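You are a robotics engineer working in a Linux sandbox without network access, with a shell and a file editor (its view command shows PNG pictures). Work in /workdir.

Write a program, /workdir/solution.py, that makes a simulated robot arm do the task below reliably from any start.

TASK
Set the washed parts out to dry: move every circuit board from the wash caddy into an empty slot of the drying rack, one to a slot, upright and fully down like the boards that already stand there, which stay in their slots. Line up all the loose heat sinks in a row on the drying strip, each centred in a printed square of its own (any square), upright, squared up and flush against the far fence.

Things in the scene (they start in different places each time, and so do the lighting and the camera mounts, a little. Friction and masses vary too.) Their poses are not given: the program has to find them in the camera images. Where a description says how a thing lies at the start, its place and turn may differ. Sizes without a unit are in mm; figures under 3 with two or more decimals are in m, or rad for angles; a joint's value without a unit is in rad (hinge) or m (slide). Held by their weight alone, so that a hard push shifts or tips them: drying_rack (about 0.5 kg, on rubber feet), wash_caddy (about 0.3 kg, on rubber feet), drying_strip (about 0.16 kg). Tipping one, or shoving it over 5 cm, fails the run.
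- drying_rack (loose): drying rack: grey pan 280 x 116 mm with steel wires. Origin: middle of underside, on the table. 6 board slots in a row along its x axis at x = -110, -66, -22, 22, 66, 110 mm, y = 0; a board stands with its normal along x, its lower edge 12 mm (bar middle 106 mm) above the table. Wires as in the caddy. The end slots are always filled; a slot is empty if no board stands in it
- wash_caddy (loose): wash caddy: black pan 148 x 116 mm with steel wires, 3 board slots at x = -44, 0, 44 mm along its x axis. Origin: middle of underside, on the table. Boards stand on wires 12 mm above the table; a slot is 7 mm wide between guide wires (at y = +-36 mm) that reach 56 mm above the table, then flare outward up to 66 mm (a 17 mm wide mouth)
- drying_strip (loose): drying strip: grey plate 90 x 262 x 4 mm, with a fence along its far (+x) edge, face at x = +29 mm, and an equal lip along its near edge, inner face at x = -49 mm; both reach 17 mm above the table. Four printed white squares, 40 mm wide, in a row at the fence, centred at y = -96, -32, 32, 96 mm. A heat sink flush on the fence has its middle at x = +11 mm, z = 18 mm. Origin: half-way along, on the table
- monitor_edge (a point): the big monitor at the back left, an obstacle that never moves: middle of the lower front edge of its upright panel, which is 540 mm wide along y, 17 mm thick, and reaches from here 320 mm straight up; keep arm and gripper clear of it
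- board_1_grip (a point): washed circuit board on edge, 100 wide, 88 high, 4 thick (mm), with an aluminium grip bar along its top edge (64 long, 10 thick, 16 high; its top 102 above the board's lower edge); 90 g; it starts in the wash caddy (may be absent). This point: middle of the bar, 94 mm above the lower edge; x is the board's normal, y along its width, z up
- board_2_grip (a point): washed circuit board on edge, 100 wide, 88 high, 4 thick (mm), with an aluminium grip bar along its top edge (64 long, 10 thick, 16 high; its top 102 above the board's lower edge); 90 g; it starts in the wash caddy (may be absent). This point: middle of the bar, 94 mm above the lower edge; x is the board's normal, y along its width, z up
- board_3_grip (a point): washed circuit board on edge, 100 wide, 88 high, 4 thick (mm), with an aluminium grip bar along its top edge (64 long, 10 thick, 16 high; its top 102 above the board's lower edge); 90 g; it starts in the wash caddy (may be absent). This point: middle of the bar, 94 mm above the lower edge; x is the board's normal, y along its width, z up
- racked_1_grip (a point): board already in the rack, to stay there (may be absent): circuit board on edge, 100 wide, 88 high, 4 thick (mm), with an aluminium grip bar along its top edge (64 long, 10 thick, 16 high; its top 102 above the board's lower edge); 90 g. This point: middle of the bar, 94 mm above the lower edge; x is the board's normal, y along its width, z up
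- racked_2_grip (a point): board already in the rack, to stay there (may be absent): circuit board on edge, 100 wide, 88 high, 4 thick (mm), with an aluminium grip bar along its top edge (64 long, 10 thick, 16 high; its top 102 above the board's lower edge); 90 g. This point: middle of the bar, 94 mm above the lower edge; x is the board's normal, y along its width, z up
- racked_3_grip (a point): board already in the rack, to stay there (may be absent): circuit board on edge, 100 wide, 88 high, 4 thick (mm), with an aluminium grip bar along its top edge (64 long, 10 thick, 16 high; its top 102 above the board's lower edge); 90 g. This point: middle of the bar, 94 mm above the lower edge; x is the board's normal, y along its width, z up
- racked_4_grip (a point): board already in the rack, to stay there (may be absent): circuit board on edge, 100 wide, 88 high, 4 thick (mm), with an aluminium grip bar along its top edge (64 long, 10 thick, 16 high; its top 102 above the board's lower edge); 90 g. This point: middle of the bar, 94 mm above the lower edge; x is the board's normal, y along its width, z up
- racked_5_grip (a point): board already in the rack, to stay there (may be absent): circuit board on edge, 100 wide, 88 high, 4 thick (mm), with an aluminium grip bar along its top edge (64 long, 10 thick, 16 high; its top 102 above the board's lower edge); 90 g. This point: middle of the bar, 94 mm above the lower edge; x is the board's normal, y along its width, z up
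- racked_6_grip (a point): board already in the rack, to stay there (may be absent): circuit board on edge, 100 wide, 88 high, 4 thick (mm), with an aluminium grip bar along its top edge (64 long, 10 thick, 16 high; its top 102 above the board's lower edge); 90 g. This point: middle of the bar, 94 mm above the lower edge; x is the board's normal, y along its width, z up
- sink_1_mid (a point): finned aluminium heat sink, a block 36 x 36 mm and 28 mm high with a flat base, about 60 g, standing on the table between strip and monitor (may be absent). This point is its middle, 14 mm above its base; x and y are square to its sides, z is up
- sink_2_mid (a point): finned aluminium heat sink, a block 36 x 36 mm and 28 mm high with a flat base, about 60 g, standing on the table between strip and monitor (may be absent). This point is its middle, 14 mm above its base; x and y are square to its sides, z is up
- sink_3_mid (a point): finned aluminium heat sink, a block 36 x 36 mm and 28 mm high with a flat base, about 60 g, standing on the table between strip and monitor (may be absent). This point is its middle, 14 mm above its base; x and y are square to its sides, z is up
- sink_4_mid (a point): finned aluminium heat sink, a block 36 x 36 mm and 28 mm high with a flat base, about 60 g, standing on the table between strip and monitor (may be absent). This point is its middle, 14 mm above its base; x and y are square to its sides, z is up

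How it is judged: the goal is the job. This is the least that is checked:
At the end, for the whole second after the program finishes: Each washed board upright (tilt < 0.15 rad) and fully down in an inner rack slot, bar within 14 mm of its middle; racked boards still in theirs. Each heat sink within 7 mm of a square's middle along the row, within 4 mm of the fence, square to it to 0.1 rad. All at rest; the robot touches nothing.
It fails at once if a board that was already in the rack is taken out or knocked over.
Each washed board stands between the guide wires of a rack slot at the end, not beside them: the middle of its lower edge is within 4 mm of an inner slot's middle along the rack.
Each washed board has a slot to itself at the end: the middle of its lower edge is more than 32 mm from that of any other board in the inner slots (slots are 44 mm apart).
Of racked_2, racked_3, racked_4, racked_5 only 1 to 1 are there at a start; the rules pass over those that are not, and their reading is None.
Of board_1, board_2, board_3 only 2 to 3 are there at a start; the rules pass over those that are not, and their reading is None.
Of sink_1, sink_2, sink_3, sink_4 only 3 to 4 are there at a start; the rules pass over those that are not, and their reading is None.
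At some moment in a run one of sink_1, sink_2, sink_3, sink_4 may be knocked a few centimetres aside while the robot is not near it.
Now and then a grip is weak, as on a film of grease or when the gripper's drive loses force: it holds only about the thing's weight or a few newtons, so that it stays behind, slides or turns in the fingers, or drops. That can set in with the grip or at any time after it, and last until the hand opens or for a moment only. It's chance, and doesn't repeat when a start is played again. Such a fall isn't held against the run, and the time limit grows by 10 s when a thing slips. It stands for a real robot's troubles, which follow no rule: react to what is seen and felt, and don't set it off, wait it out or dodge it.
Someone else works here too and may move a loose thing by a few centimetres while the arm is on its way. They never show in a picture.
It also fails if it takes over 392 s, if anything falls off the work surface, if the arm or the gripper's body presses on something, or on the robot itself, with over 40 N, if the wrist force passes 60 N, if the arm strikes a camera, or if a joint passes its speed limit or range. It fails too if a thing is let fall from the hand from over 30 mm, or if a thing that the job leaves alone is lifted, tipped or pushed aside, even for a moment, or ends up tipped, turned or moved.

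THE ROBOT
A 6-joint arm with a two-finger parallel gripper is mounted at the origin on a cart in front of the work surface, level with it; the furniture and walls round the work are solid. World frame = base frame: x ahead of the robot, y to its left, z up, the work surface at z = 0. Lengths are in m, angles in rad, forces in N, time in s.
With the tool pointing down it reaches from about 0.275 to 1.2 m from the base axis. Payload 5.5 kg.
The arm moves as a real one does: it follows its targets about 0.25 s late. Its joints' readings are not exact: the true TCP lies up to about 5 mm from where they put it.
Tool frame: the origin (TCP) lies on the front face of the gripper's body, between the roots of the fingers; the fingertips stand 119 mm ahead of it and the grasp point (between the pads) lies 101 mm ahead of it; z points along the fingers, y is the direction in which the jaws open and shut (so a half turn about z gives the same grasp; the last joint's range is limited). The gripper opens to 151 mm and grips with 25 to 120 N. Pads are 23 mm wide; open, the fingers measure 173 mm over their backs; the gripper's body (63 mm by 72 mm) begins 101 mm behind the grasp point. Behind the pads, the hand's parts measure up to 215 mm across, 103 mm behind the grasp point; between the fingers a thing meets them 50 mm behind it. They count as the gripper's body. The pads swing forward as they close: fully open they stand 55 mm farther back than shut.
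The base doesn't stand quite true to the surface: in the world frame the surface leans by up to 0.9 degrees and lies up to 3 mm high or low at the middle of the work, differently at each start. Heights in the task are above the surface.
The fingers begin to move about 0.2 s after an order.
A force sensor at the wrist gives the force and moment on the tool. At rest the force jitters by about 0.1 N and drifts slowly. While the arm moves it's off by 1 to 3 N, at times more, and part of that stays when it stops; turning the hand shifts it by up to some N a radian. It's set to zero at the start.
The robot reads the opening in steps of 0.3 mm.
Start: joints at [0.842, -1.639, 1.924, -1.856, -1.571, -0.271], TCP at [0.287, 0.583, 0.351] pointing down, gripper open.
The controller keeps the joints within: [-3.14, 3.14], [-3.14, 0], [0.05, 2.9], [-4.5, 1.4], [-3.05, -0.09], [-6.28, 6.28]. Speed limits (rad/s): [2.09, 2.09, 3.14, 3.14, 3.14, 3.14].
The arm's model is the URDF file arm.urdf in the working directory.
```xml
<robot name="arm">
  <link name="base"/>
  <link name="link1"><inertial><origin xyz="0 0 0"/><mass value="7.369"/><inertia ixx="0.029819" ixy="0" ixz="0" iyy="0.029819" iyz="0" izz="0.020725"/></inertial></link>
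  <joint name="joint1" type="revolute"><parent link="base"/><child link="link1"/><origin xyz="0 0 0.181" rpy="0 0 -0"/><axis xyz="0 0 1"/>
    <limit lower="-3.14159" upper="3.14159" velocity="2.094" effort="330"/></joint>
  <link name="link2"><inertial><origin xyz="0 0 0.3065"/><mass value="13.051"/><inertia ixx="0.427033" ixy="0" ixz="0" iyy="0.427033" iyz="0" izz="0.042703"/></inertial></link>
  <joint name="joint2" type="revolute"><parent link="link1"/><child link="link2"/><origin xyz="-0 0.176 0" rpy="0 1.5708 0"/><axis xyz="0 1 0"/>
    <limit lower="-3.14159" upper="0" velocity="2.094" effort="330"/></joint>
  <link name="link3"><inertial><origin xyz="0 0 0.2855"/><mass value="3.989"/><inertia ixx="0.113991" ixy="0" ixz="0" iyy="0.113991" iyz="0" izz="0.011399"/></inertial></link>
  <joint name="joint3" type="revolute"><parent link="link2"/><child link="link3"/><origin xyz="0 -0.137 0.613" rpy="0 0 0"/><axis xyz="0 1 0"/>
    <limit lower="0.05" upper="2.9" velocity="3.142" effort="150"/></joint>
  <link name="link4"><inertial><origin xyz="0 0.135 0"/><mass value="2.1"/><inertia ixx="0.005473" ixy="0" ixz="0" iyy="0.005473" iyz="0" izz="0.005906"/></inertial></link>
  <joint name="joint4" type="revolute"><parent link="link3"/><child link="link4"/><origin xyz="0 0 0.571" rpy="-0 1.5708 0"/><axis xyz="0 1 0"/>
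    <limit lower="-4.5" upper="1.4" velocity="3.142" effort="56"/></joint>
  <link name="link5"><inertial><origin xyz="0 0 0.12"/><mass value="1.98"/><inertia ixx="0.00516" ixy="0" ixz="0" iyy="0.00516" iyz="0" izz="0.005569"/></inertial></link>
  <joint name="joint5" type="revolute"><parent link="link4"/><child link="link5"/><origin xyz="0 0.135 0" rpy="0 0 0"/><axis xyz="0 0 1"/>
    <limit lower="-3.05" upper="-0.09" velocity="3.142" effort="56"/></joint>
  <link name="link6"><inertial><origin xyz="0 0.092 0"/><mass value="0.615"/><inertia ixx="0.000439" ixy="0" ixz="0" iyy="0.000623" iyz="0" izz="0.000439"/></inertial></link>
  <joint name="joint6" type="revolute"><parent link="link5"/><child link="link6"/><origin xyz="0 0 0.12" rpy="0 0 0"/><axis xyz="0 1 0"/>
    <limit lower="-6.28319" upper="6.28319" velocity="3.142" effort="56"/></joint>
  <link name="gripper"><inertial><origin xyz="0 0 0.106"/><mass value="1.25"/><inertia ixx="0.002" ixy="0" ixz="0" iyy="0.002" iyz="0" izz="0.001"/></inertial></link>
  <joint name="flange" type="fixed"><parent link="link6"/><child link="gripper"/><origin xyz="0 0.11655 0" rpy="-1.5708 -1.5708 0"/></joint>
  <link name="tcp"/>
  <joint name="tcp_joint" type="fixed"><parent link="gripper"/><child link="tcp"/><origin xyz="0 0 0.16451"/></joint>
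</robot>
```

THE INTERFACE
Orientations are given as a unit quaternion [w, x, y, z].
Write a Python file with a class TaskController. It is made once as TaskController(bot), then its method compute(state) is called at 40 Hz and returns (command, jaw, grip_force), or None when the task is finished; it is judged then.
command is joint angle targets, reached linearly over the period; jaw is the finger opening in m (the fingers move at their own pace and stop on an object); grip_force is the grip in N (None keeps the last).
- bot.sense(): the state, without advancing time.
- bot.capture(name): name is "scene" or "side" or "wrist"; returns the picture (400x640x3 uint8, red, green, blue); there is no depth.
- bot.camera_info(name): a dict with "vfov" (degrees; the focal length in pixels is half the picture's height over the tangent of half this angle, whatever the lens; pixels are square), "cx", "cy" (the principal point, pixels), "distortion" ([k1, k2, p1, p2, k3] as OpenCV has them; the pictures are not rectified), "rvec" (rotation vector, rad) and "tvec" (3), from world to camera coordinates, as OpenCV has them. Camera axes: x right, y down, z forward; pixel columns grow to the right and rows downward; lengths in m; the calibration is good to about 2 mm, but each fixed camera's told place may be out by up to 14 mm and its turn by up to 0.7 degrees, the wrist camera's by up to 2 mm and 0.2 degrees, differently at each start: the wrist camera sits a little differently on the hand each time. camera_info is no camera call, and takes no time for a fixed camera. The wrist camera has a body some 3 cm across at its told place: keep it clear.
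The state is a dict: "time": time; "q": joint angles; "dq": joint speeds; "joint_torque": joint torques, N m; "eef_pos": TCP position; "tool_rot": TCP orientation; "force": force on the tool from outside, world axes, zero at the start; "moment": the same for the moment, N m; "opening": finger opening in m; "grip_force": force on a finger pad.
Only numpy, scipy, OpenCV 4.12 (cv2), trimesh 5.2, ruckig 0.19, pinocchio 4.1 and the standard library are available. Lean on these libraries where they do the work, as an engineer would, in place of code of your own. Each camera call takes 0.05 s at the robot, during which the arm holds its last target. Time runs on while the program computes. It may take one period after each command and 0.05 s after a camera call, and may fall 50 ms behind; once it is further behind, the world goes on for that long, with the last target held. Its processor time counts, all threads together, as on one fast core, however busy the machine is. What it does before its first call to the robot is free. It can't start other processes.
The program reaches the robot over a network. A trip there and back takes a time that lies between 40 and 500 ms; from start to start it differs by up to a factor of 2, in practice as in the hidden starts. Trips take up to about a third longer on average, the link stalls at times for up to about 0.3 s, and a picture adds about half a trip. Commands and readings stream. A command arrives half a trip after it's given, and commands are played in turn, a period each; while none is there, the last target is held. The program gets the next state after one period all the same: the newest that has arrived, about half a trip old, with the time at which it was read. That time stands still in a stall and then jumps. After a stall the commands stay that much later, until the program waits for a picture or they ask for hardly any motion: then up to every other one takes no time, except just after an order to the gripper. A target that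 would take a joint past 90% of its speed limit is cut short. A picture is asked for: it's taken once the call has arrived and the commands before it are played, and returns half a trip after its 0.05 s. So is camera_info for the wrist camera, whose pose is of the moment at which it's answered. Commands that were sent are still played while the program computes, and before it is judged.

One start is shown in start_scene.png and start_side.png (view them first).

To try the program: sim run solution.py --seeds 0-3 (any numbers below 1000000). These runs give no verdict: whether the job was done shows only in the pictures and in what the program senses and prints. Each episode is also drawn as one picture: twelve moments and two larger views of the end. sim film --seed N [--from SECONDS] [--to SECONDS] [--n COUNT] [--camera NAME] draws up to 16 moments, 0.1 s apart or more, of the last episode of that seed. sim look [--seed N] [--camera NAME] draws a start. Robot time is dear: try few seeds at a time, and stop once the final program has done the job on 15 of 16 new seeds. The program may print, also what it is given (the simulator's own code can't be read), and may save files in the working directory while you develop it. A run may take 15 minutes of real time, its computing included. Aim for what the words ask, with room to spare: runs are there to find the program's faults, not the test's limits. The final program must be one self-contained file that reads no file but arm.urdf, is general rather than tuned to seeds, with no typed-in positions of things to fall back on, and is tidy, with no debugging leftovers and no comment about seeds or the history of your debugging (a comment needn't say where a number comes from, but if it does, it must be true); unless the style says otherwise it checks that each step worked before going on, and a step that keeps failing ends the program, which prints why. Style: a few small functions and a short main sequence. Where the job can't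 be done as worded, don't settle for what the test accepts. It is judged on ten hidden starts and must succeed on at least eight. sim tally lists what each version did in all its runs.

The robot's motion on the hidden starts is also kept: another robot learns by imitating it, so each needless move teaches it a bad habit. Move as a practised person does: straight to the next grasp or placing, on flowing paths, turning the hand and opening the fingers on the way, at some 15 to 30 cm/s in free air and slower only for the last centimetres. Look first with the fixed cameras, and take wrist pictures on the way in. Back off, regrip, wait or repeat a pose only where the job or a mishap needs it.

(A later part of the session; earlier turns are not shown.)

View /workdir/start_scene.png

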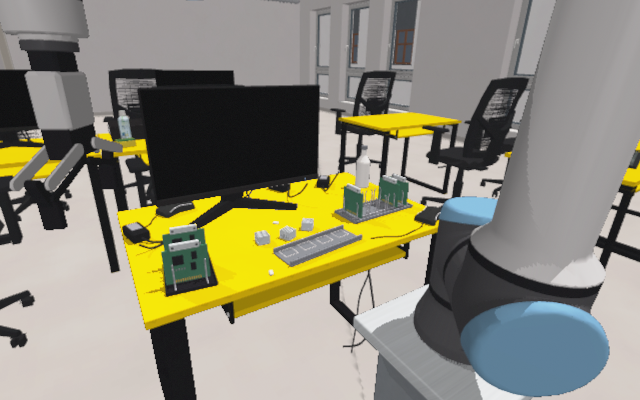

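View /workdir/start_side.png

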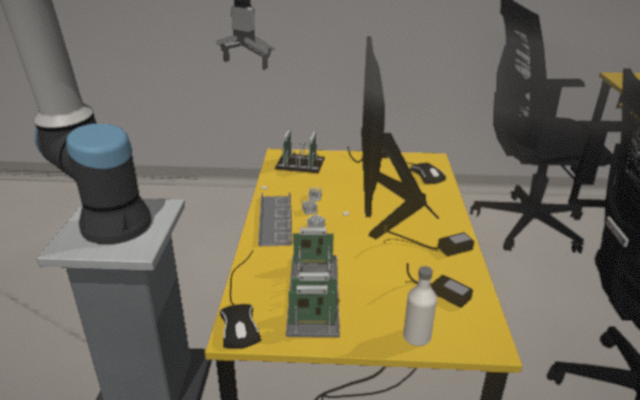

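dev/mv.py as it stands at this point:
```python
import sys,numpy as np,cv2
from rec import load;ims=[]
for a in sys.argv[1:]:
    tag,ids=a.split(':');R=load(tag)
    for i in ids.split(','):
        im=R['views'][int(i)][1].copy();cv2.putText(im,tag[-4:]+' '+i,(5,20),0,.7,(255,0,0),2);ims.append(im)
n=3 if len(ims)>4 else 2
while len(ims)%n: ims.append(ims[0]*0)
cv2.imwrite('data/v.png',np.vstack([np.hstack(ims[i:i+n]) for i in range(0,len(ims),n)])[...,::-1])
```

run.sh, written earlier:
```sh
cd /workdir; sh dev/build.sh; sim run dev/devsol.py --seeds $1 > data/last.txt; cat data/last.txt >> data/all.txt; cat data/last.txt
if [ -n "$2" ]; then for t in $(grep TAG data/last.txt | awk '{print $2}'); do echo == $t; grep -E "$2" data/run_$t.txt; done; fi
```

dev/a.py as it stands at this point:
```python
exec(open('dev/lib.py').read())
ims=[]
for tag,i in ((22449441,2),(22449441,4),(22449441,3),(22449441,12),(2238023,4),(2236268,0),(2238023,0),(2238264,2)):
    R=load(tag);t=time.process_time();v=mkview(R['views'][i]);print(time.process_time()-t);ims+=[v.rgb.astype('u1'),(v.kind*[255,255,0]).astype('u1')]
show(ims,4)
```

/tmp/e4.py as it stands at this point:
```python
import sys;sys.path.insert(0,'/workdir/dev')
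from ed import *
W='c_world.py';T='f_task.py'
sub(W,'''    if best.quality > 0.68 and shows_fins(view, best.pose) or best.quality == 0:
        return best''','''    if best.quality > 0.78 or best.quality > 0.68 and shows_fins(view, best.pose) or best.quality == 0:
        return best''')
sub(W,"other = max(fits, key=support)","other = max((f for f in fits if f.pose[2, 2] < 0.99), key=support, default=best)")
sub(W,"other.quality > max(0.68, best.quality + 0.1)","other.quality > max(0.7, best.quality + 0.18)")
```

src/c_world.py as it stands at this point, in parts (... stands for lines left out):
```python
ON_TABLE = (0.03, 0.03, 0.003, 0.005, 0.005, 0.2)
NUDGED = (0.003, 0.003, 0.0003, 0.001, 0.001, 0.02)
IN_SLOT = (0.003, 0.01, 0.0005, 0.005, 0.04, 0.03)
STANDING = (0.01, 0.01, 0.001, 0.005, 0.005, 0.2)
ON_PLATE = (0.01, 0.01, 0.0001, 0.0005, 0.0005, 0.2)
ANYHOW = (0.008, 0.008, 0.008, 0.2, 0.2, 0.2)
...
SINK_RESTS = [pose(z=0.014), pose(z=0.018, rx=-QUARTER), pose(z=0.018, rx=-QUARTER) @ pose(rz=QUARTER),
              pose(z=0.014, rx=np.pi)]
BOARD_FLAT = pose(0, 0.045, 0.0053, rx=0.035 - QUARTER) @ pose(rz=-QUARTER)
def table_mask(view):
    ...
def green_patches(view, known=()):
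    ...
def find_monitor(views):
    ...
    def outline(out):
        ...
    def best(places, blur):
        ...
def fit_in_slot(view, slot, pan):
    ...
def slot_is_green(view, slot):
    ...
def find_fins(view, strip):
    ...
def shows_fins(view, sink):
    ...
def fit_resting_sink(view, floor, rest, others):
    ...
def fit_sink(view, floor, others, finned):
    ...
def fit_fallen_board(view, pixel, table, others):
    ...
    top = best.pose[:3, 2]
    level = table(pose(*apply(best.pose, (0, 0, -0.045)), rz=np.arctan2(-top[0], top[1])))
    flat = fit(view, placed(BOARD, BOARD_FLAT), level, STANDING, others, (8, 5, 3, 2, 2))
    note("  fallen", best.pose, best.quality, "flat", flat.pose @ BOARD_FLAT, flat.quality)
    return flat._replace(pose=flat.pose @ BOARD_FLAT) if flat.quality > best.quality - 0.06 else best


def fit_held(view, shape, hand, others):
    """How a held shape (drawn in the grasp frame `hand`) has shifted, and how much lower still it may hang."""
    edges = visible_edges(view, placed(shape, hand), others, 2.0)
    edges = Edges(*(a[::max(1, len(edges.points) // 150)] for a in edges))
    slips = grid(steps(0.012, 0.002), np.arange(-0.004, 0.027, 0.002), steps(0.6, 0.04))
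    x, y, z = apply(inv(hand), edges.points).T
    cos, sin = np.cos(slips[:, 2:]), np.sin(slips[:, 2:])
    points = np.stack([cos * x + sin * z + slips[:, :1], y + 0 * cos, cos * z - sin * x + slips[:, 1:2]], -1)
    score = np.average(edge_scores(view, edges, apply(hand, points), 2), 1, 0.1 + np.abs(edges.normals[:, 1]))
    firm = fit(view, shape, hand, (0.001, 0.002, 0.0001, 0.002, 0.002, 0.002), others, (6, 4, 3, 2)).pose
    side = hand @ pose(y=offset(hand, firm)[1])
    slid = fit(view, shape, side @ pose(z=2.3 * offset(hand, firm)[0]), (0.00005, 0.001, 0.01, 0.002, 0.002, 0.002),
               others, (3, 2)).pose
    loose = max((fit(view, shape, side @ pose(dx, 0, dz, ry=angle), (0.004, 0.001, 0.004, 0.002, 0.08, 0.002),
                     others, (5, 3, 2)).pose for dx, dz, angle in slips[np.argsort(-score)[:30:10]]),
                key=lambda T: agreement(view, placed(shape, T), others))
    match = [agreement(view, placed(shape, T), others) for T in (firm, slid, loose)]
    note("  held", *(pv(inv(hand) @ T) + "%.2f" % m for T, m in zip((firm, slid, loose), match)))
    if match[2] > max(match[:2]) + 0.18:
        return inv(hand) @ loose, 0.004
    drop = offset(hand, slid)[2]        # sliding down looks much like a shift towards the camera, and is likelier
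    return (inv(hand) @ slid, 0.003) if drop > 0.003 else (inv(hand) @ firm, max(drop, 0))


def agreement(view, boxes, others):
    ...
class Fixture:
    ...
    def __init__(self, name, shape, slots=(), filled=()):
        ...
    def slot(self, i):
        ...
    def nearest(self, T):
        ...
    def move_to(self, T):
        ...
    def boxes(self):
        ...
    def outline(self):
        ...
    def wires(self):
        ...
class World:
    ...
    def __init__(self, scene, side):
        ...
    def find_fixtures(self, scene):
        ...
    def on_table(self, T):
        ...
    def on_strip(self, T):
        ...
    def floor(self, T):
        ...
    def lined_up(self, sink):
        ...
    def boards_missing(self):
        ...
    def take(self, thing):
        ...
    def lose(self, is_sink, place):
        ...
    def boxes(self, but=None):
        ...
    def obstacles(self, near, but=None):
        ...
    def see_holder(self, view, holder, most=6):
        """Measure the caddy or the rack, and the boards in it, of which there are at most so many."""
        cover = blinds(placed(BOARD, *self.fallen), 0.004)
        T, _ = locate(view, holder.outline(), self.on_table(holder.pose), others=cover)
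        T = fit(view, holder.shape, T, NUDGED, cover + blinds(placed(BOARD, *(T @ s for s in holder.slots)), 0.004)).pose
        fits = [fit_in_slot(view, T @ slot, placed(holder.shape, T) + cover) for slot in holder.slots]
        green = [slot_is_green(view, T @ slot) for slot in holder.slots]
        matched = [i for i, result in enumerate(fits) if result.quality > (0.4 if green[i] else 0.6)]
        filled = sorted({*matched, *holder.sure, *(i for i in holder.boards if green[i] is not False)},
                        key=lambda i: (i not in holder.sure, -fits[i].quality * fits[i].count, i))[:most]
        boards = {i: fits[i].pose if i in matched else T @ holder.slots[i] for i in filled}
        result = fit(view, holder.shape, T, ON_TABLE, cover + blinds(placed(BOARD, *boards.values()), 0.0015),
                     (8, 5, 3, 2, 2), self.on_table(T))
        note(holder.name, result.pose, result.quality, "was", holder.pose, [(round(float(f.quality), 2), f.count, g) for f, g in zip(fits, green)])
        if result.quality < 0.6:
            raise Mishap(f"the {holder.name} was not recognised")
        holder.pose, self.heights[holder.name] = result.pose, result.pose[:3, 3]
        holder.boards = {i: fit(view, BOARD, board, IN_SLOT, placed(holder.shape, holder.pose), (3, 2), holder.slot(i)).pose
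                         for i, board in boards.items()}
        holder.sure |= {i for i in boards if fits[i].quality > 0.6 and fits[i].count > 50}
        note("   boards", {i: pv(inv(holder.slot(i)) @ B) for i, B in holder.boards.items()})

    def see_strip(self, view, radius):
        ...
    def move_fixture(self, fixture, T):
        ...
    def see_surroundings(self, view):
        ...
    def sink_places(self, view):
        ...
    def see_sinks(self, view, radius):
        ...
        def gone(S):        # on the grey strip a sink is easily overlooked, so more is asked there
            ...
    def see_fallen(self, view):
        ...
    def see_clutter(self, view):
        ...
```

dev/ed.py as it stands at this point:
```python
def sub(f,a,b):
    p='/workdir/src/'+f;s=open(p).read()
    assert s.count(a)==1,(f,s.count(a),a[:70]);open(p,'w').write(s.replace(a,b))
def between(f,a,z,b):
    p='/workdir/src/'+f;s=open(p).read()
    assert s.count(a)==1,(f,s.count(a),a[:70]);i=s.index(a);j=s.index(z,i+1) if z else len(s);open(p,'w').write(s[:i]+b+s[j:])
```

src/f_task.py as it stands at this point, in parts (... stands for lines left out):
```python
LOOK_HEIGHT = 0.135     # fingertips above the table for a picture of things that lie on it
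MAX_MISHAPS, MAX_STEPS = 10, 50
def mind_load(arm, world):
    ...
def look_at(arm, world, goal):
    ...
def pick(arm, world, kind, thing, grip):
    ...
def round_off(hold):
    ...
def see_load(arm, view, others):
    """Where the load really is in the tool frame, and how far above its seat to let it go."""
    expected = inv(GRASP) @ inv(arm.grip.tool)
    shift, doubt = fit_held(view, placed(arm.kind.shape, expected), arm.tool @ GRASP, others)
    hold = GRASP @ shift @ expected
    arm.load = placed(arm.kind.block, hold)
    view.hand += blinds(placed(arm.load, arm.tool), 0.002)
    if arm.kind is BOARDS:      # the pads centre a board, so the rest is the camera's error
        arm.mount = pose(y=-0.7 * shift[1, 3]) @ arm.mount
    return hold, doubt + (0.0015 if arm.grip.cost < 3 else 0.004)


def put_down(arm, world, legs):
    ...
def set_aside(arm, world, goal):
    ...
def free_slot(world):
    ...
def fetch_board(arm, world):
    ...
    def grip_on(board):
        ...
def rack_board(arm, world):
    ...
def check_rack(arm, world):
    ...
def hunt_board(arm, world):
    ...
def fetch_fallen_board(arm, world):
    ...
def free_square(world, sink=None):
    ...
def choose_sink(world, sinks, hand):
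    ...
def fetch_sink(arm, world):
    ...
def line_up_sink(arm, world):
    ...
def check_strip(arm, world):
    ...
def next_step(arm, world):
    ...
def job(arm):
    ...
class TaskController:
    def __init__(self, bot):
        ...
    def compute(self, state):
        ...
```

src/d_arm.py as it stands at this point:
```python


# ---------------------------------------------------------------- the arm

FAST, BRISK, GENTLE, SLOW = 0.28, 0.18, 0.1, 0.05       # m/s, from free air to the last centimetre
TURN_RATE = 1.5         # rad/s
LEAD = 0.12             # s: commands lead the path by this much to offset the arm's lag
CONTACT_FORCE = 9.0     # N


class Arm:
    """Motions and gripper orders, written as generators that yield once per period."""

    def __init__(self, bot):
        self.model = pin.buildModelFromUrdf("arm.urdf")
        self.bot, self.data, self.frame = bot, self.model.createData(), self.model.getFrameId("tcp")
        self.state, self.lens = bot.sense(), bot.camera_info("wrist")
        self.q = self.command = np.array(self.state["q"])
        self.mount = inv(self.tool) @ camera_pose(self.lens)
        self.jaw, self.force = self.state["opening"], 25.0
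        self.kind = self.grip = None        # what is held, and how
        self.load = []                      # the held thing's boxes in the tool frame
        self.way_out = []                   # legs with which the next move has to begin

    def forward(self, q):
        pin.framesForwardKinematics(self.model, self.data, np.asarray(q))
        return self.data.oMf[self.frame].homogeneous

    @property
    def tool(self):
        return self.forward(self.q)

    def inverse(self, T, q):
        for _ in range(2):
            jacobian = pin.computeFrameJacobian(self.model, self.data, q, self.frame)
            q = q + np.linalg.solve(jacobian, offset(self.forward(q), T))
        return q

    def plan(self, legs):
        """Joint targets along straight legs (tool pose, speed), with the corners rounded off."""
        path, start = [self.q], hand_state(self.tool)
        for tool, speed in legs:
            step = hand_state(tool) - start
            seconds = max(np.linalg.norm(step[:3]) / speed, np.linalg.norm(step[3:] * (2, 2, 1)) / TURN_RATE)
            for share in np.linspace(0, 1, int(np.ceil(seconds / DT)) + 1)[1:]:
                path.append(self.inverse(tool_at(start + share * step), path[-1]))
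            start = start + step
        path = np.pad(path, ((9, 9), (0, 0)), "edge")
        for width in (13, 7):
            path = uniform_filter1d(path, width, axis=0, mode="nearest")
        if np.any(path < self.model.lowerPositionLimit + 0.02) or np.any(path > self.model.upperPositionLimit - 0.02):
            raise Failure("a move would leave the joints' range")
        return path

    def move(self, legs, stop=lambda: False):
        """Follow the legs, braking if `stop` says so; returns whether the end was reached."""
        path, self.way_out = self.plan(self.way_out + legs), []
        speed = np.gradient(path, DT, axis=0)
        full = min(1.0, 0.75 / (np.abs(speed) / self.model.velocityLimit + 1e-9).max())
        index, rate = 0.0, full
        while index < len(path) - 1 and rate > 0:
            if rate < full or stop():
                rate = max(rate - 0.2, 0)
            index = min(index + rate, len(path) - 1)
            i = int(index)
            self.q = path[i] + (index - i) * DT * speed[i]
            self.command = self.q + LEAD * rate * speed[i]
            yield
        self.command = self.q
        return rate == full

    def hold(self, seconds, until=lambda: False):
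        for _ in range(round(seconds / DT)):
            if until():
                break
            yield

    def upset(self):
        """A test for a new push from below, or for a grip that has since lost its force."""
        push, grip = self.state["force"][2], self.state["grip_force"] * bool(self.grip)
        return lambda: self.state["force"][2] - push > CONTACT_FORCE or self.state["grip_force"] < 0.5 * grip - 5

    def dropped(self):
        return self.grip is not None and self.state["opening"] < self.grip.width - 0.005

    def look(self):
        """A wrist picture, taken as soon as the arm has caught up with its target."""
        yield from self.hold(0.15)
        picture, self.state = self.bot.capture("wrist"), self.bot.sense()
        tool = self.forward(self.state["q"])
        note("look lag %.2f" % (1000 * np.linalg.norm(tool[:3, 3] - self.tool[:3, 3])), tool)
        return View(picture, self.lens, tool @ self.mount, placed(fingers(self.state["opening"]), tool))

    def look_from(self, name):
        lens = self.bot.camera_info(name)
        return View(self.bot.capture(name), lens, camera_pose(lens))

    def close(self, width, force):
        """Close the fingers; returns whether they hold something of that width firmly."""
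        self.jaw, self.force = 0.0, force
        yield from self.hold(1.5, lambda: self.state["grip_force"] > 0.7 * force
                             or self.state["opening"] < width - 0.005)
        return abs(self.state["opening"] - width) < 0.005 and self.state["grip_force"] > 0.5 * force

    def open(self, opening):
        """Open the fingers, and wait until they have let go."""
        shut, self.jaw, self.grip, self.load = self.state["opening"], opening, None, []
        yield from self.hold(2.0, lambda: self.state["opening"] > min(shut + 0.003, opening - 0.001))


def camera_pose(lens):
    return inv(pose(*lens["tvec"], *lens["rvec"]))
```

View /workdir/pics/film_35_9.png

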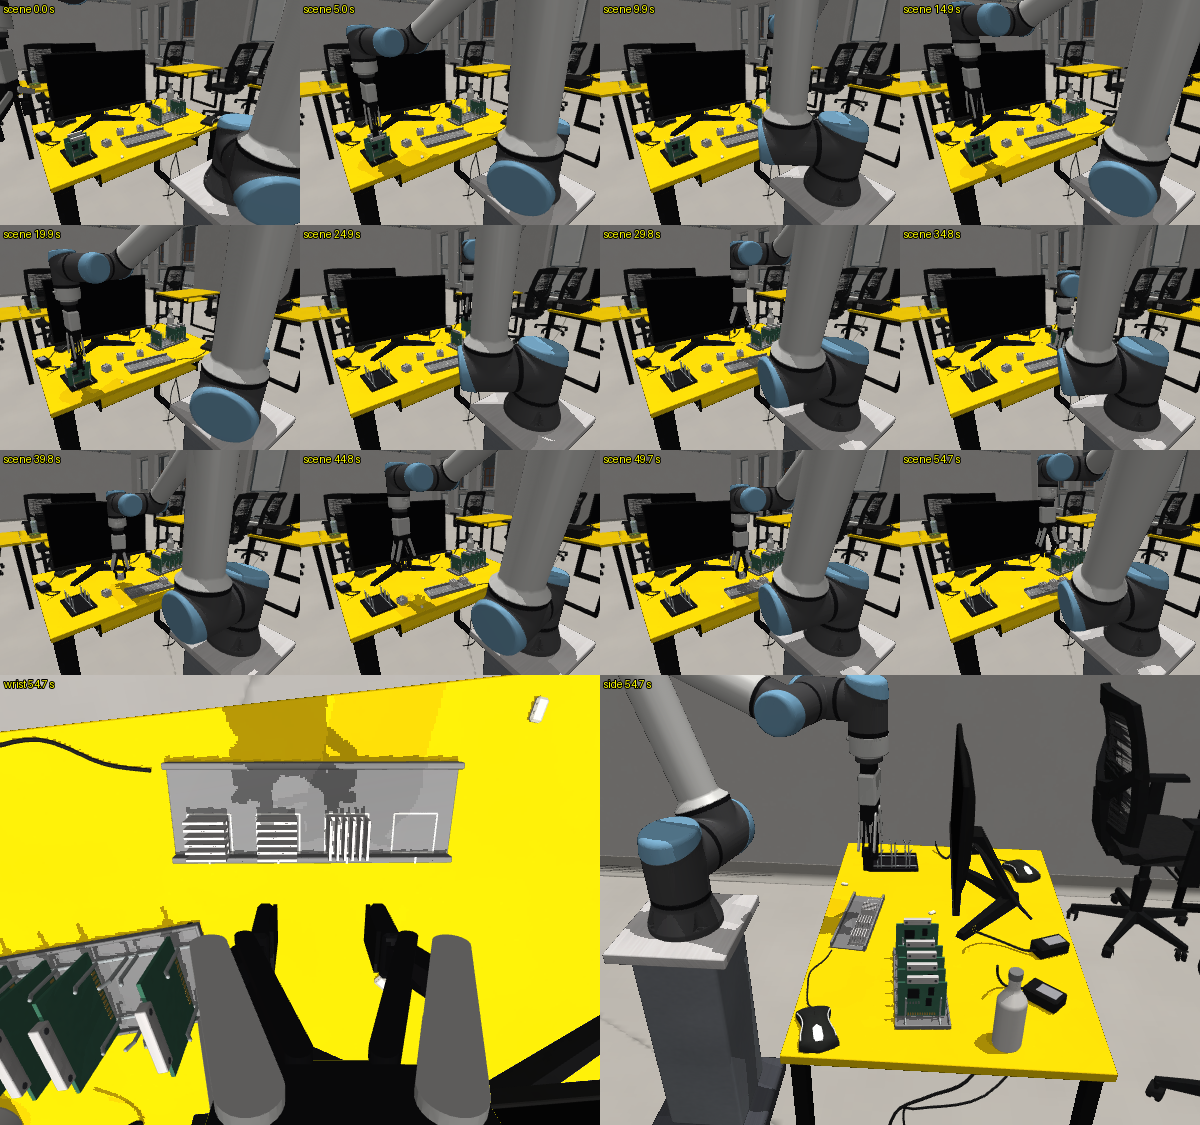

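```bash
cd /workdir; cat >> dev/hooks.py <<'E'
DROP=eval(open('dev/drop.txt').read())   # None or (kind name, earliest, latest delay after the grip)
_c2=TaskController.compute; DS={}
def _drop(self,state):
    o=_c2(self,state);a=self.arm
    if DROP and o is not None:
        if 't' not in DS and a.grip and a.kind.name==DROP[0]:
            DS['t']=state['time']+np.random.default_rng().uniform(*DROP[1:]);DS['w']=a.grip.width;print('drop at',DS['t'])
        if 't' in DS and state['time']>DS['t'] and DS.setdefault('n',0)<10:
            DS['n']+=1;o=(o[0],DS['w']+0.004,o[2])
    return o
TaskController.compute=_drop
E
echo "('board',1.3,2.6)" > dev/drop.txt; sh dev/run.sh 11 'STEP|MISH|Trace|Error|fallen' | cut -c1-260
```

```text
seed 11: ran (30.33 s, 3.83 s of it while the program computed)
  peaks (forces smoothed over 0.04 s; joint_speed as a share of its limit): {'wrist_N': 7.86, 'joint_speed': 0.48}; upsets: ['sink_3 knocked at 24.0 s']
  printed:
    TAG 26162c28c
    drop at 7.268269325861473
    8.2 s: a board slipped out of the fingers
    17.7 s: the rack was not recognised
    19.0 s: the rack was not recognised
    20.1 s: the rack was not recognised
    21.4 s: the rack was not recognised
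    22.7 s: the rack was not recognised
    23.8 s: the rack was not recognised
    25.1 s: the rack was not recognised
    26.3 s: the rack was not recognised
    27.5 s: the rack was not recognised
    28.7 s: the rack was not recognised
    Stopped: too many mishaps, the last being that the rack was not recognised
seed 11 drawn, picture: /workdir/pics/film_36_11.png
1 run
== 26162c28c
   0.1 STEP fetch_board
   5.1 STEP rack_board
   8.2 MISHAP a board slipped out of the fingers
   8.2 STEP hunt_board
   9.2   fallen [470.2 -166.6 3.1 | -1.086 -1.489 1.846] 0.992 flat [470.5 -166.8 2.8 | -0.222 -1.530 0.986] 0.990
   9.2 STEP fetch_fallen_board
  10.8   fallen [470.6 -166.6 3.2 | -0.911 -1.505 1.670] 0.996 flat [470.7 -166.8 3.7 | -0.197 -1.530 0.958] 0.990
  14.1 STEP rack_board
  17.4 MISHAP the rack was not recognised
  17.4 STEP rack_board
  18.6 MISHAP the rack was not recognised
  18.6 STEP rack_board
  19.8 MISHAP the rack was not recognised
  19.8 STEP rack_board
  21.1 MISHAP the rack was not recognised
  21.1 STEP rack_board
  22.3 MISHAP the rack was not recognised
  22.3 STEP rack_board
  23.5 MISHAP the rack was not recognised
  23.5 STEP rack_board
  24.7 MISHAP the rack was not recognised
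  24.7 STEP rack_board
  25.9 MISHAP the rack was not recognised
  25.9 STEP rack_board
  27.1 MISHAP the rack was not recognised
  27.1 STEP rack_board
  28.3 MISHAP the rack was not recognised
```

```bash
cd /workdir; grep -vE 'rises|CPU|look lag' data/run_26162c28c.txt | awk '$1>8 && $1<19' | cut -c1-300; python dev/mv.py 26162c28c:3,4,5,6; sim film --seed 11 --from 7 --to 17 --n 8 --camera side
```

View /workdir/data/v.png

```text
   8.2 MISHAP a board slipped out of the fingers
   8.2 STEP hunt_board
   8.2 route 0.000 0.030
   9.2 VIEW 3
   9.2   around caddy 0.000 0 [0.0 -0.0 0.0 | -0.000 0.000 0.000]
   9.2   around rack 0.863 80 [-9.3 -11.3 0.1 | 0.000 0.000 -0.022]
   9.2   around strip 0.000 30 [0.0 0.0 0.0 | 0.000 0.000 0.000]
   9.2 rack [589.2 -292.8 -0.2 | -0.001 0.003 1.427] 0.892 was [589.2 -292.0 0.1 | 0.000 0.000 1.428] [(0.66, 160, True), (0.15, 153, False), (0.07, 144, False), (0.09, 142, False), (0.95, 107, True), (0.73, 93, True)]
   9.2    boards {0: '[1.2 -1.4 -0.1 | -0.005 0.050 -0.008]', 5: '[0.6 4.1 -0.0 | -0.001 -0.005 0.007]', 4: '[1.0 -2.0 -0.0 | -0.001 0.001 0.002]'}
   9.2   fallen [470.2 -166.6 3.1 | -1.086 -1.489 1.846] 0.992 flat [470.5 -166.8 2.8 | -0.222 -1.530 0.986] 0.990
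   9.2 STEP fetch_fallen_board
   9.2 route 0.000 0.030
  10.8 VIEW 4
  10.8   around caddy 0.000 0 [0.0 -0.0 0.0 | -0.000 0.000 0.000]
  10.8   around rack 1.000 81 [0.0 -0.4 0.1 | 0.000 0.000 0.000]
  10.8   around strip 1.000 64 [16.7 -10.6 -3.7 | -0.009 -0.000 -0.026]
  10.8   fallen [470.6 -166.6 3.2 | -0.911 -1.505 1.670] 0.996 flat [470.7 -166.8 3.7 | -0.197 -1.530 0.958] 0.990
  10.8   sink False [573.4 46.9 10.2 | -0.005 0.007 1.749] 0.963 200
  10.8   sink False [510.7 35.3 10.4 | -0.005 0.007 1.393] 0.940 218
  10.8   sinks [573.4 46.9 10.2 | -0.005 0.007 1.749] [510.7 35.3 10.4 | -0.005 0.007 1.393] [506.3 171.9 14.0 | 0.000 0.000 0.000] [523.6 244.3 14.0 | 0.000 0.000 -0.300]
  10.8 route 0.000 0.028
  14.1 grip True True 6 0.061 [-1.071  1.77  10.526] [419.3 -214.8 91.1 | -3.131 0.746 -2.373]
  14.1 STEP rack_board
  14.1 route 0.170 0.030
  17.4 VIEW 5
  17.4   held [-1.1 -1.4 -0.0 | 0.000 0.000 -0.001]0.69 [-0.0 -1.9 -2.8 | 0.000 0.000 -0.001]0.68 [-10.6 -1.8 21.2 | 0.000 -0.002 -0.001]0.79
  17.4 rack [586.6 -290.9 -1.7 | -0.002 0.009 1.429] 0.476 was [589.6 -292.8 -0.1 | -0.001 0.003 1.427] [(0.75, 40, None), (0.08, 35, None), (0.0, 0, None), (0.25, 114, False), (0.75, 152, True), (0.78, 153, True)]
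  17.4 MISHAP the rack was not recognised
  17.4 STEP rack_board
  17.4 route 0.000 0.030
  18.6 VIEW 6
  18.6   held [-1.1 -0.4 -0.0 | 0.000 0.000 -0.001]0.71 [-0.0 -1.0 -2.7 | 0.000 0.000 -0.001]0.68 [-5.0 1.1 8.4 | 0.000 0.013 -0.001]0.80
  18.6 rack [587.4 -290.9 -1.7 | -0.002 0.009 1.428] 0.476 was [589.6 -292.8 -0.1 | -0.001 0.003 1.427] [(0.76, 41, None), (0.12, 34, None), (0.0, 0, None), (0.31, 114, False), (0.74, 152, True), (0.77, 153, True)]
  18.6 MISHAP the rack was not recognised
  18.6 STEP rack_board
  18.6 route 0.000 0.030
picture: /workdir/pics/part_5_11.png
```

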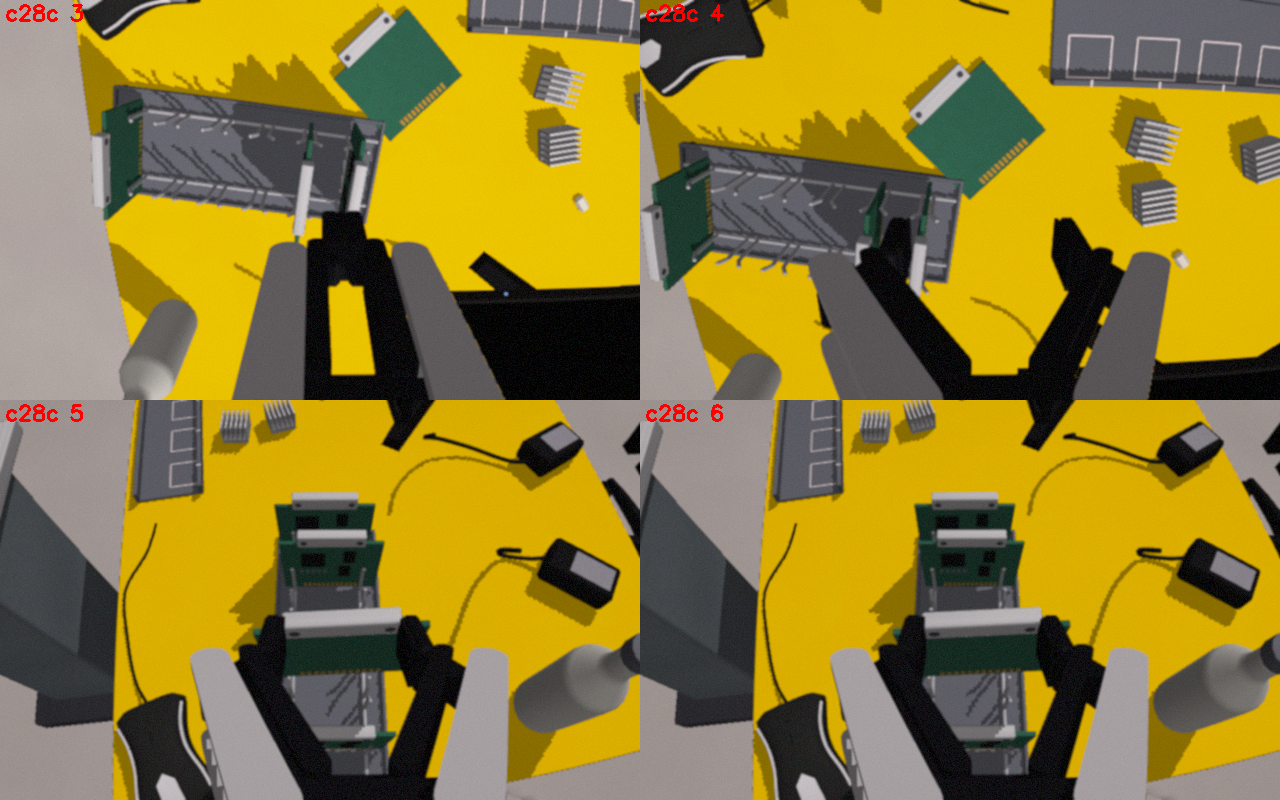

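```bash
cd /workdir; cat > dev/t7.py <<'E'
exec(open('dev/lib.py').read())
R=load('26162c28c');w=World(mkview(R['views'][0]),mkview(R['views'][1]));w.see_holder(mkview(R['views'][3]),w.rack)
v=mkview(R['views'][5]);tool=v.hand[0].pose@inv(fingers(.061)[0].pose)
g=[g for g in BOARDS.grips if g.cost==6]
B=max((tool@inv(x.tool) for x in g),key=lambda T:T[2,2]);note(B)
im=draw(v,placed(BOARD,B),w.rack.boxes())
v.hand+=blinds(placed(BOARD,B),.002)
im=draw(v,w.rack.boxes(),im=im)
r=fit(v,w.rack.outline(),w.rack.pose,ON_TABLE,(),(8,5,3,2,2));note(w.rack.pose,r.pose,r.quality)
im[v.mask(v.hand).repeat(2,0).repeat(2,1),2]+=50
show([im],1)
E
python dev/t7.py
```

View /workdir/data/v.png

```text
rack [589.1 -292.9 0.1 | -0.000 0.000 1.427] 0.892 was [579.1 -281.4 0.0 | 0.000 0.000 1.450] [(0.66, 160, True), (0.19, 159, False), (0.1, 151, False), (0.08, 142, False), (0.97, 106, True), (0.7, 93, True)]
   boards {0: '[1.6 -1.3 -0.1 | -0.005 0.052 -0.009]', 5: '[0.9 4.3 -0.0 | -0.001 -0.002 0.007]', 4: '[1.4 -1.8 -0.0 | -0.001 0.003 0.003]'}
[579.9 -357.7 230.9 | 0.000 -0.003 -1.715]
[589.1 -292.9 0.1 | -0.000 0.000 1.427] [586.5 -292.3 -2.4 | 0.002 0.003 1.428] 0.751
```

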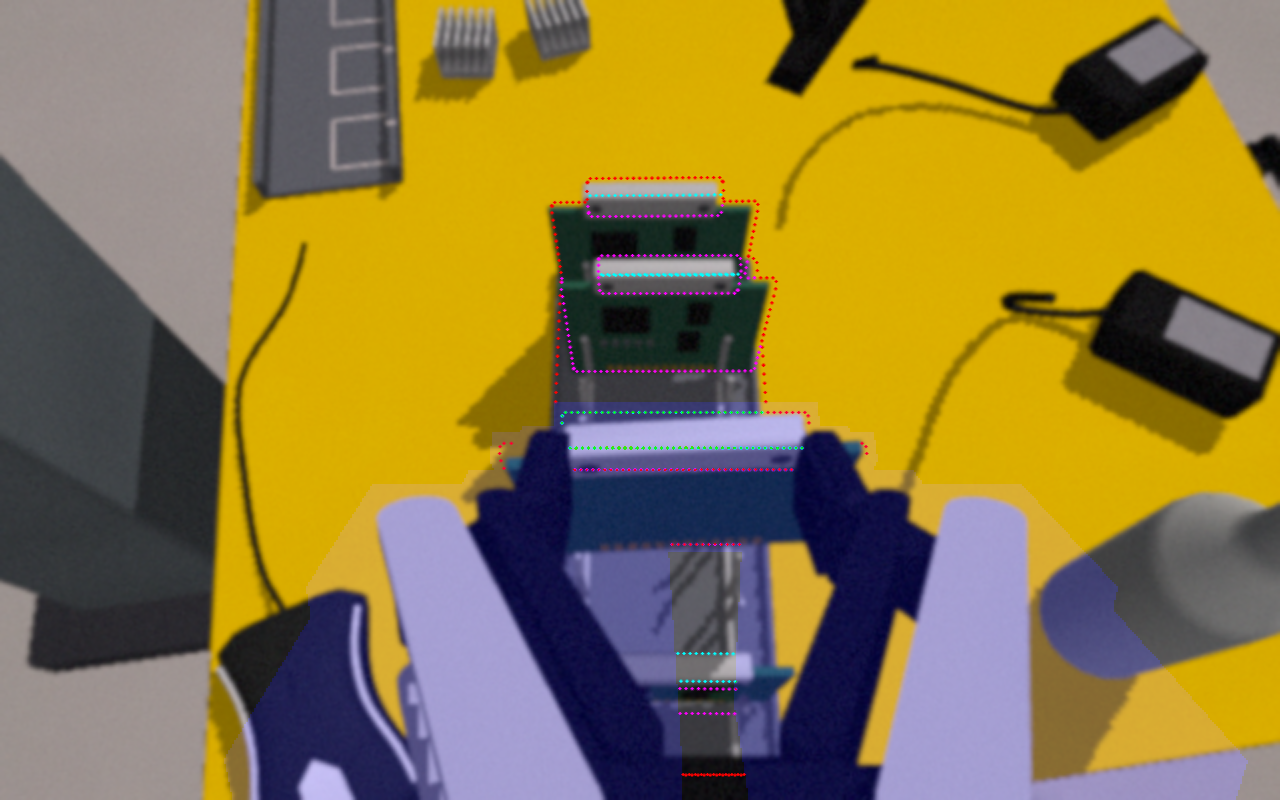

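```bash
cd /workdir; cat > /tmp/e6.py <<'E'
import sys;sys.path.insert(0,'/workdir/dev')
from ed import *
W='c_world.py';T='f_task.py'
sub(W,'''        note(holder.name, result.pose''','''        if result.quality < 0.6:        # little of the pan shows, so go by the boards as well
            result = fit(view, holder.outline(), T, LEVEL, cover, (5, 3, 2, 2))
        note(holder.name, result.pose''')
s=open('/workdir/src/'+W).read().replace('ON_PLATE','LEVEL');open('/workdir/src/'+W,'w').write(s)
sub(W,"def fit_held(view, shape, hand, others):","def fit_held(view, shape, hand, others, play):")
sub(W,"(0.001, 0.002, 0.0001, 0.002, 0.002, 0.002), others, (6, 4, 3, 2)","(0.001, 0.002, 0.0001, play, play, play), others, (6, 4, 3, 2)")
sub(T,"arm.tool @ GRASP, others)","arm.tool @ GRASP, others,\n                            0.002 if usual else 0.02)")
sub(T,"    expected = inv(GRASP) @ inv(arm.grip.tool)\n","    expected, usual = inv(GRASP) @ inv(arm.grip.tool), arm.grip.cost < 3\n")
sub(T,"if arm.kind is BOARDS:      # the pads","if arm.kind is BOARDS and usual:    # the pads")
sub(T,"0.0015 if arm.grip.cost < 3 else","0.0015 if usual else")
sub('d_arm.py','placed(fingers(self.state["opening"]), tool)','placed(fingers(self.state["opening"]) + HAND_BODY[:1], tool)')
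E
python /tmp/e6.py; echo "('board',1.0,3.0)" > dev/drop.txt; sh dev/run.sh 11-14 'STEP|MISH|Trace|Error|fallen|grip|put' | awk '/^ *[0-9.]+ /{if($1>45)next}1'| cut -c1-200
```

```text
seed 11: ran (69.39 s, 3.91 s of it while the program computed)
  peaks (forces smoothed over 0.04 s; joint_speed as a share of its limit): {'wrist_N': 4.82, 'joint_speed': 0.39}; upsets: ['sink_3 knocked at 24.0 s']
  printed:
    TAG 262594437
    drop at 7.945255564104135
    8.7 s: a board slipped out of the fingers
    Done: 6 boards in the rack, 4 heat sinks in line.
seed 12: ran (246.01 s, 6.42 s of it while the program computed)
  peaks (forces smoothed over 0.04 s; joint_speed as a share of its limit): {'wrist_N': 5.78, 'joint_speed': 0.58}; upsets: ['sink_2 knocked at 15.6 s']
  printed:
    TAG 26259bc71
    drop at 6.045663545062119
    6.9 s: a board slipped out of the fingers
    10.2 s: the fingers have no room round the fallen board
    Stopped: the work makes no headway; the next step would be fetch_sink
seed 13: ran (65.46 s, 6.31 s of it while the program computed)
  peaks (forces smoothed over 0.04 s; joint_speed as a share of its limit): {'wrist_N': 5.9, 'joint_speed': 0.57}; upsets: ['sink_1 was moved 32 mm at 7.5 s', 'sink_1 knocked at 51.2 s']
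  printed:
    TAG 26259a354
    drop at 7.969639192245393
    9.1 s: a board slipped out of the fingers
    12.7 s: the fingers have no room round the fallen board
    Stopped: too many mishaps, the last being that the fingers have no room round the fallen board
seed 14: ran (84.97 s, 7.34 s of it while the program computed)
  peaks (forces smoothed over 0.04 s; joint_speed as a share of its limit): {'wrist_N': 32.13, 'joint_speed': 0.47}; upsets: ['sink_4 knocked at 56.3 s']
  printed:
    TAG 26260ba94
    drop at 7.068283346441005
    8.1 s: a board slipped out of the fingers
    11.2 s: the fingers have no room round the fallen board
    Stopped: too many mishaps, the last being that the fingers have no room round the fallen board
seed 11 drawn, picture: /workdir/pics/film_40_11.png
seed 12 drawn, picture: /workdir/pics/film_40_12.png
seed 13 drawn, picture: /workdir/pics/film_40_13.png
seed 14 drawn, picture: /workdir/pics/film_40_14.png
4 run
== 262594437
   0.1 STEP fetch_board
   5.2 grip True True 0 0.009 [ 0.489 -0.197  2.032] [470.9 355.1 200.5 | 3.141 -0.001 1.413]
   5.2 STEP rack_board
   8.7 MISHAP a board slipped out of the fingers
   8.7 STEP hunt_board
   9.6 STEP fetch_board
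  15.2 grip True True 0 0.009 [ 0.187 -0.147  2.752] [514.0 349.2 200.6 | 3.139 0.006 1.416]
  15.2 STEP rack_board
  21.1 put True [ 1.137  0.971 -0.686] 0.009 26.397
  21.5 STEP fetch_board
  26.8 grip True True 0 0.009 [ 0.375 -0.195  3.19 ] [558.6 348.3 200.6 | 3.139 0.006 1.416]
  26.8 STEP rack_board
  32.6 put True [ 1.293  1.037 -1.123] 0.009 26.428
  33.0 STEP check_rack
  34.3 STEP fetch_sink
  38.9 grip True True 0 0.035 [1.9   1.212 1.185] [510.8 36.1 119.2 | -3.134 0.007 2.967]
  38.9 STEP line_up_sink
  42.0 put True [ 1.207  1.283 -0.77 ] 0.035 25.802
  42.4 STEP fetch_sink
== 26259bc71
   0.1 STEP fetch_board
   5.0 grip True True 0 0.009 [-0.301 -0.123  3.172] [524.1 320.8 205.3 | 3.141 -0.000 1.409]
   5.0 STEP rack_board
   6.9 MISHAP a board slipped out of the fingers
   6.9 STEP hunt_board
   8.3   fallen [415.8 110.7 12.4 | -2.612 -1.434 2.724] 1.000 flat [417.1 110.1 3.9 | -0.020 -1.536 0.130] 0.810
   8.3 STEP fetch_fallen_board
   9.9   fallen [416.6 110.8 10.4 | -2.756 -1.417 2.868] 0.950 flat [416.5 110.4 4.6 | -0.033 -1.536 0.129] 0.579
   9.9 MISHAP the fingers have no room round the fallen board
   9.9 STEP fetch_board
  14.4 grip True True 0 0.009 [ 0.321 -0.54   4.57 ] [482.1 335.5 205.3 | 3.141 -0.000 1.409]
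  14.4 STEP rack_board
  19.9 put True [ 0.996 -0.547 -1.589] 0.009 26.321
  20.3 STEP fetch_board
  25.2 grip True True 0 0.009 [ 0.884 -0.452  2.799] [568.6 319.1 205.1 | 3.138 0.007 1.409]
  25.2 STEP rack_board
  30.5 put True [ 0.565  0.023 -1.014] 0.009 26.313
  30.9 STEP check_rack
  32.1 STEP fetch_sink
  36.1 grip True True 0 0.035 [ 4.006 -1.25   3.364] [564.8 7.4 125.3 | -3.130 0.008 2.777]
  36.1 STEP line_up_sink
  39.2 put True [ 0.781 -0.38  -0.287] 0.035 26.051
  39.6 STEP fetch_sink
  44.8 grip True True 4 0.035 [ 1.464 -1.119  1.592] [594.1 244.8 121.5 | 3.133 0.364 2.101]
== 26259a354
   0.1 STEP fetch_board
   5.5 grip True True 0 0.009 [-0.288 -0.334  4.598] [558.6 397.7 209.3 | -3.142 -0.001 1.363]
   5.5 STEP rack_board
   9.1 MISHAP a board slipped out of the fingers
   9.1 STEP hunt_board
  10.0   fallen [444.7 -35.9 35.3 | -0.918 -1.548 0.536] 1.000 flat [447.8 -22.1 7.2 | 0.031 -1.536 -0.413] 0.816
  10.0 STEP fetch_fallen_board
  12.3   fallen [446.8 -28.8 13.3 | 1.613 -1.360 -2.007] 0.999 flat [447.5 -28.0 8.1 | 0.042 -1.537 -0.441] 0.717
  12.3 MISHAP the fingers have no room round the fallen board
  12.3 STEP fetch_board
  17.6 grip True True 0 0.009 [ 0.438 -0.399  3.417] [471.7 413.0 209.2 | 3.142 -0.003 1.357]
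  17.6 STEP rack_board
  23.7 put True [ 2.452 -1.834 -0.827] 0.009 26.193
  24.4 STEP check_rack
  25.6 STEP fetch_sink
  30.4 grip True True 1 0.035 [ 2.42  -0.946  2.358] [593.3 -24.1 125.2 | -3.137 -0.001 1.647]
  30.4 STEP line_up_sink
  34.2 put True [ 2.406 -1.459 -0.541] 0.035 26.204
  34.7 STEP fetch_sink
  38.4 grip True True 0 0.035 [-4.757 -0.142 18.577] [572.3 19.7 124.8 | 3.140 0.002 -2.915]
  38.4 STEP line_up_sink
  41.8 put True [ 1.98  -1.886 -0.863] 0.035 26.150
  42.3 STEP fetch_sink
== 26260ba94
   0.1 STEP fetch_board
   5.4 grip True True 0 0.009 [ 0.149 -0.254  2.345] [475.0 395.1 203.8 | 3.141 -0.000 1.645]
   5.4 STEP rack_board
   8.1 MISHAP a board slipped out of the fingers
   8.1 STEP hunt_board
   9.1   fallen [486.9 -53.4 5.8 | -0.155 -1.522 0.773] 0.982 flat [487.0 -53.5 4.0 | -0.038 -1.536 0.657] 0.979
   9.1 STEP fetch_fallen_board
  10.7   fallen [487.0 -53.0 4.7 | -0.415 -1.530 1.032] 0.990 flat [487.2 -53.1 3.9 | -0.063 -1.536 0.681] 0.992
  10.7 MISHAP the fingers have no room round the fallen board
  10.7 STEP fetch_board
  15.9 grip True True 0 0.009 [-0.025 -0.064  2.849] [518.6 399.6 203.8 | 3.141 0.001 1.642]
  15.9 STEP rack_board
  21.9 put True [ 0.792  0.324 -1.641] 0.009 26.447
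  22.4 STEP fetch_board
  27.9 grip True True 0 0.009 [-0.016 -0.101  2.202] [431.6 392.6 203.9 | 3.140 0.008 1.643]
  27.9 STEP rack_board
  33.7 put True [ 0.397  0.525 -1.524] 0.009 26.225
  34.3 STEP check_rack
  35.5 STEP fetch_sink
  40.1 grip True True 0 0.035 [3.792 0.357 2.601] [530.7 86.2 122.8 | -3.132 0.004 -2.660]
  40.1 STEP line_up_sink
  43.5 put True [ 0.312  0.453 -1.254] 0.035 25.599
  44.0 STEP fetch_sink
```

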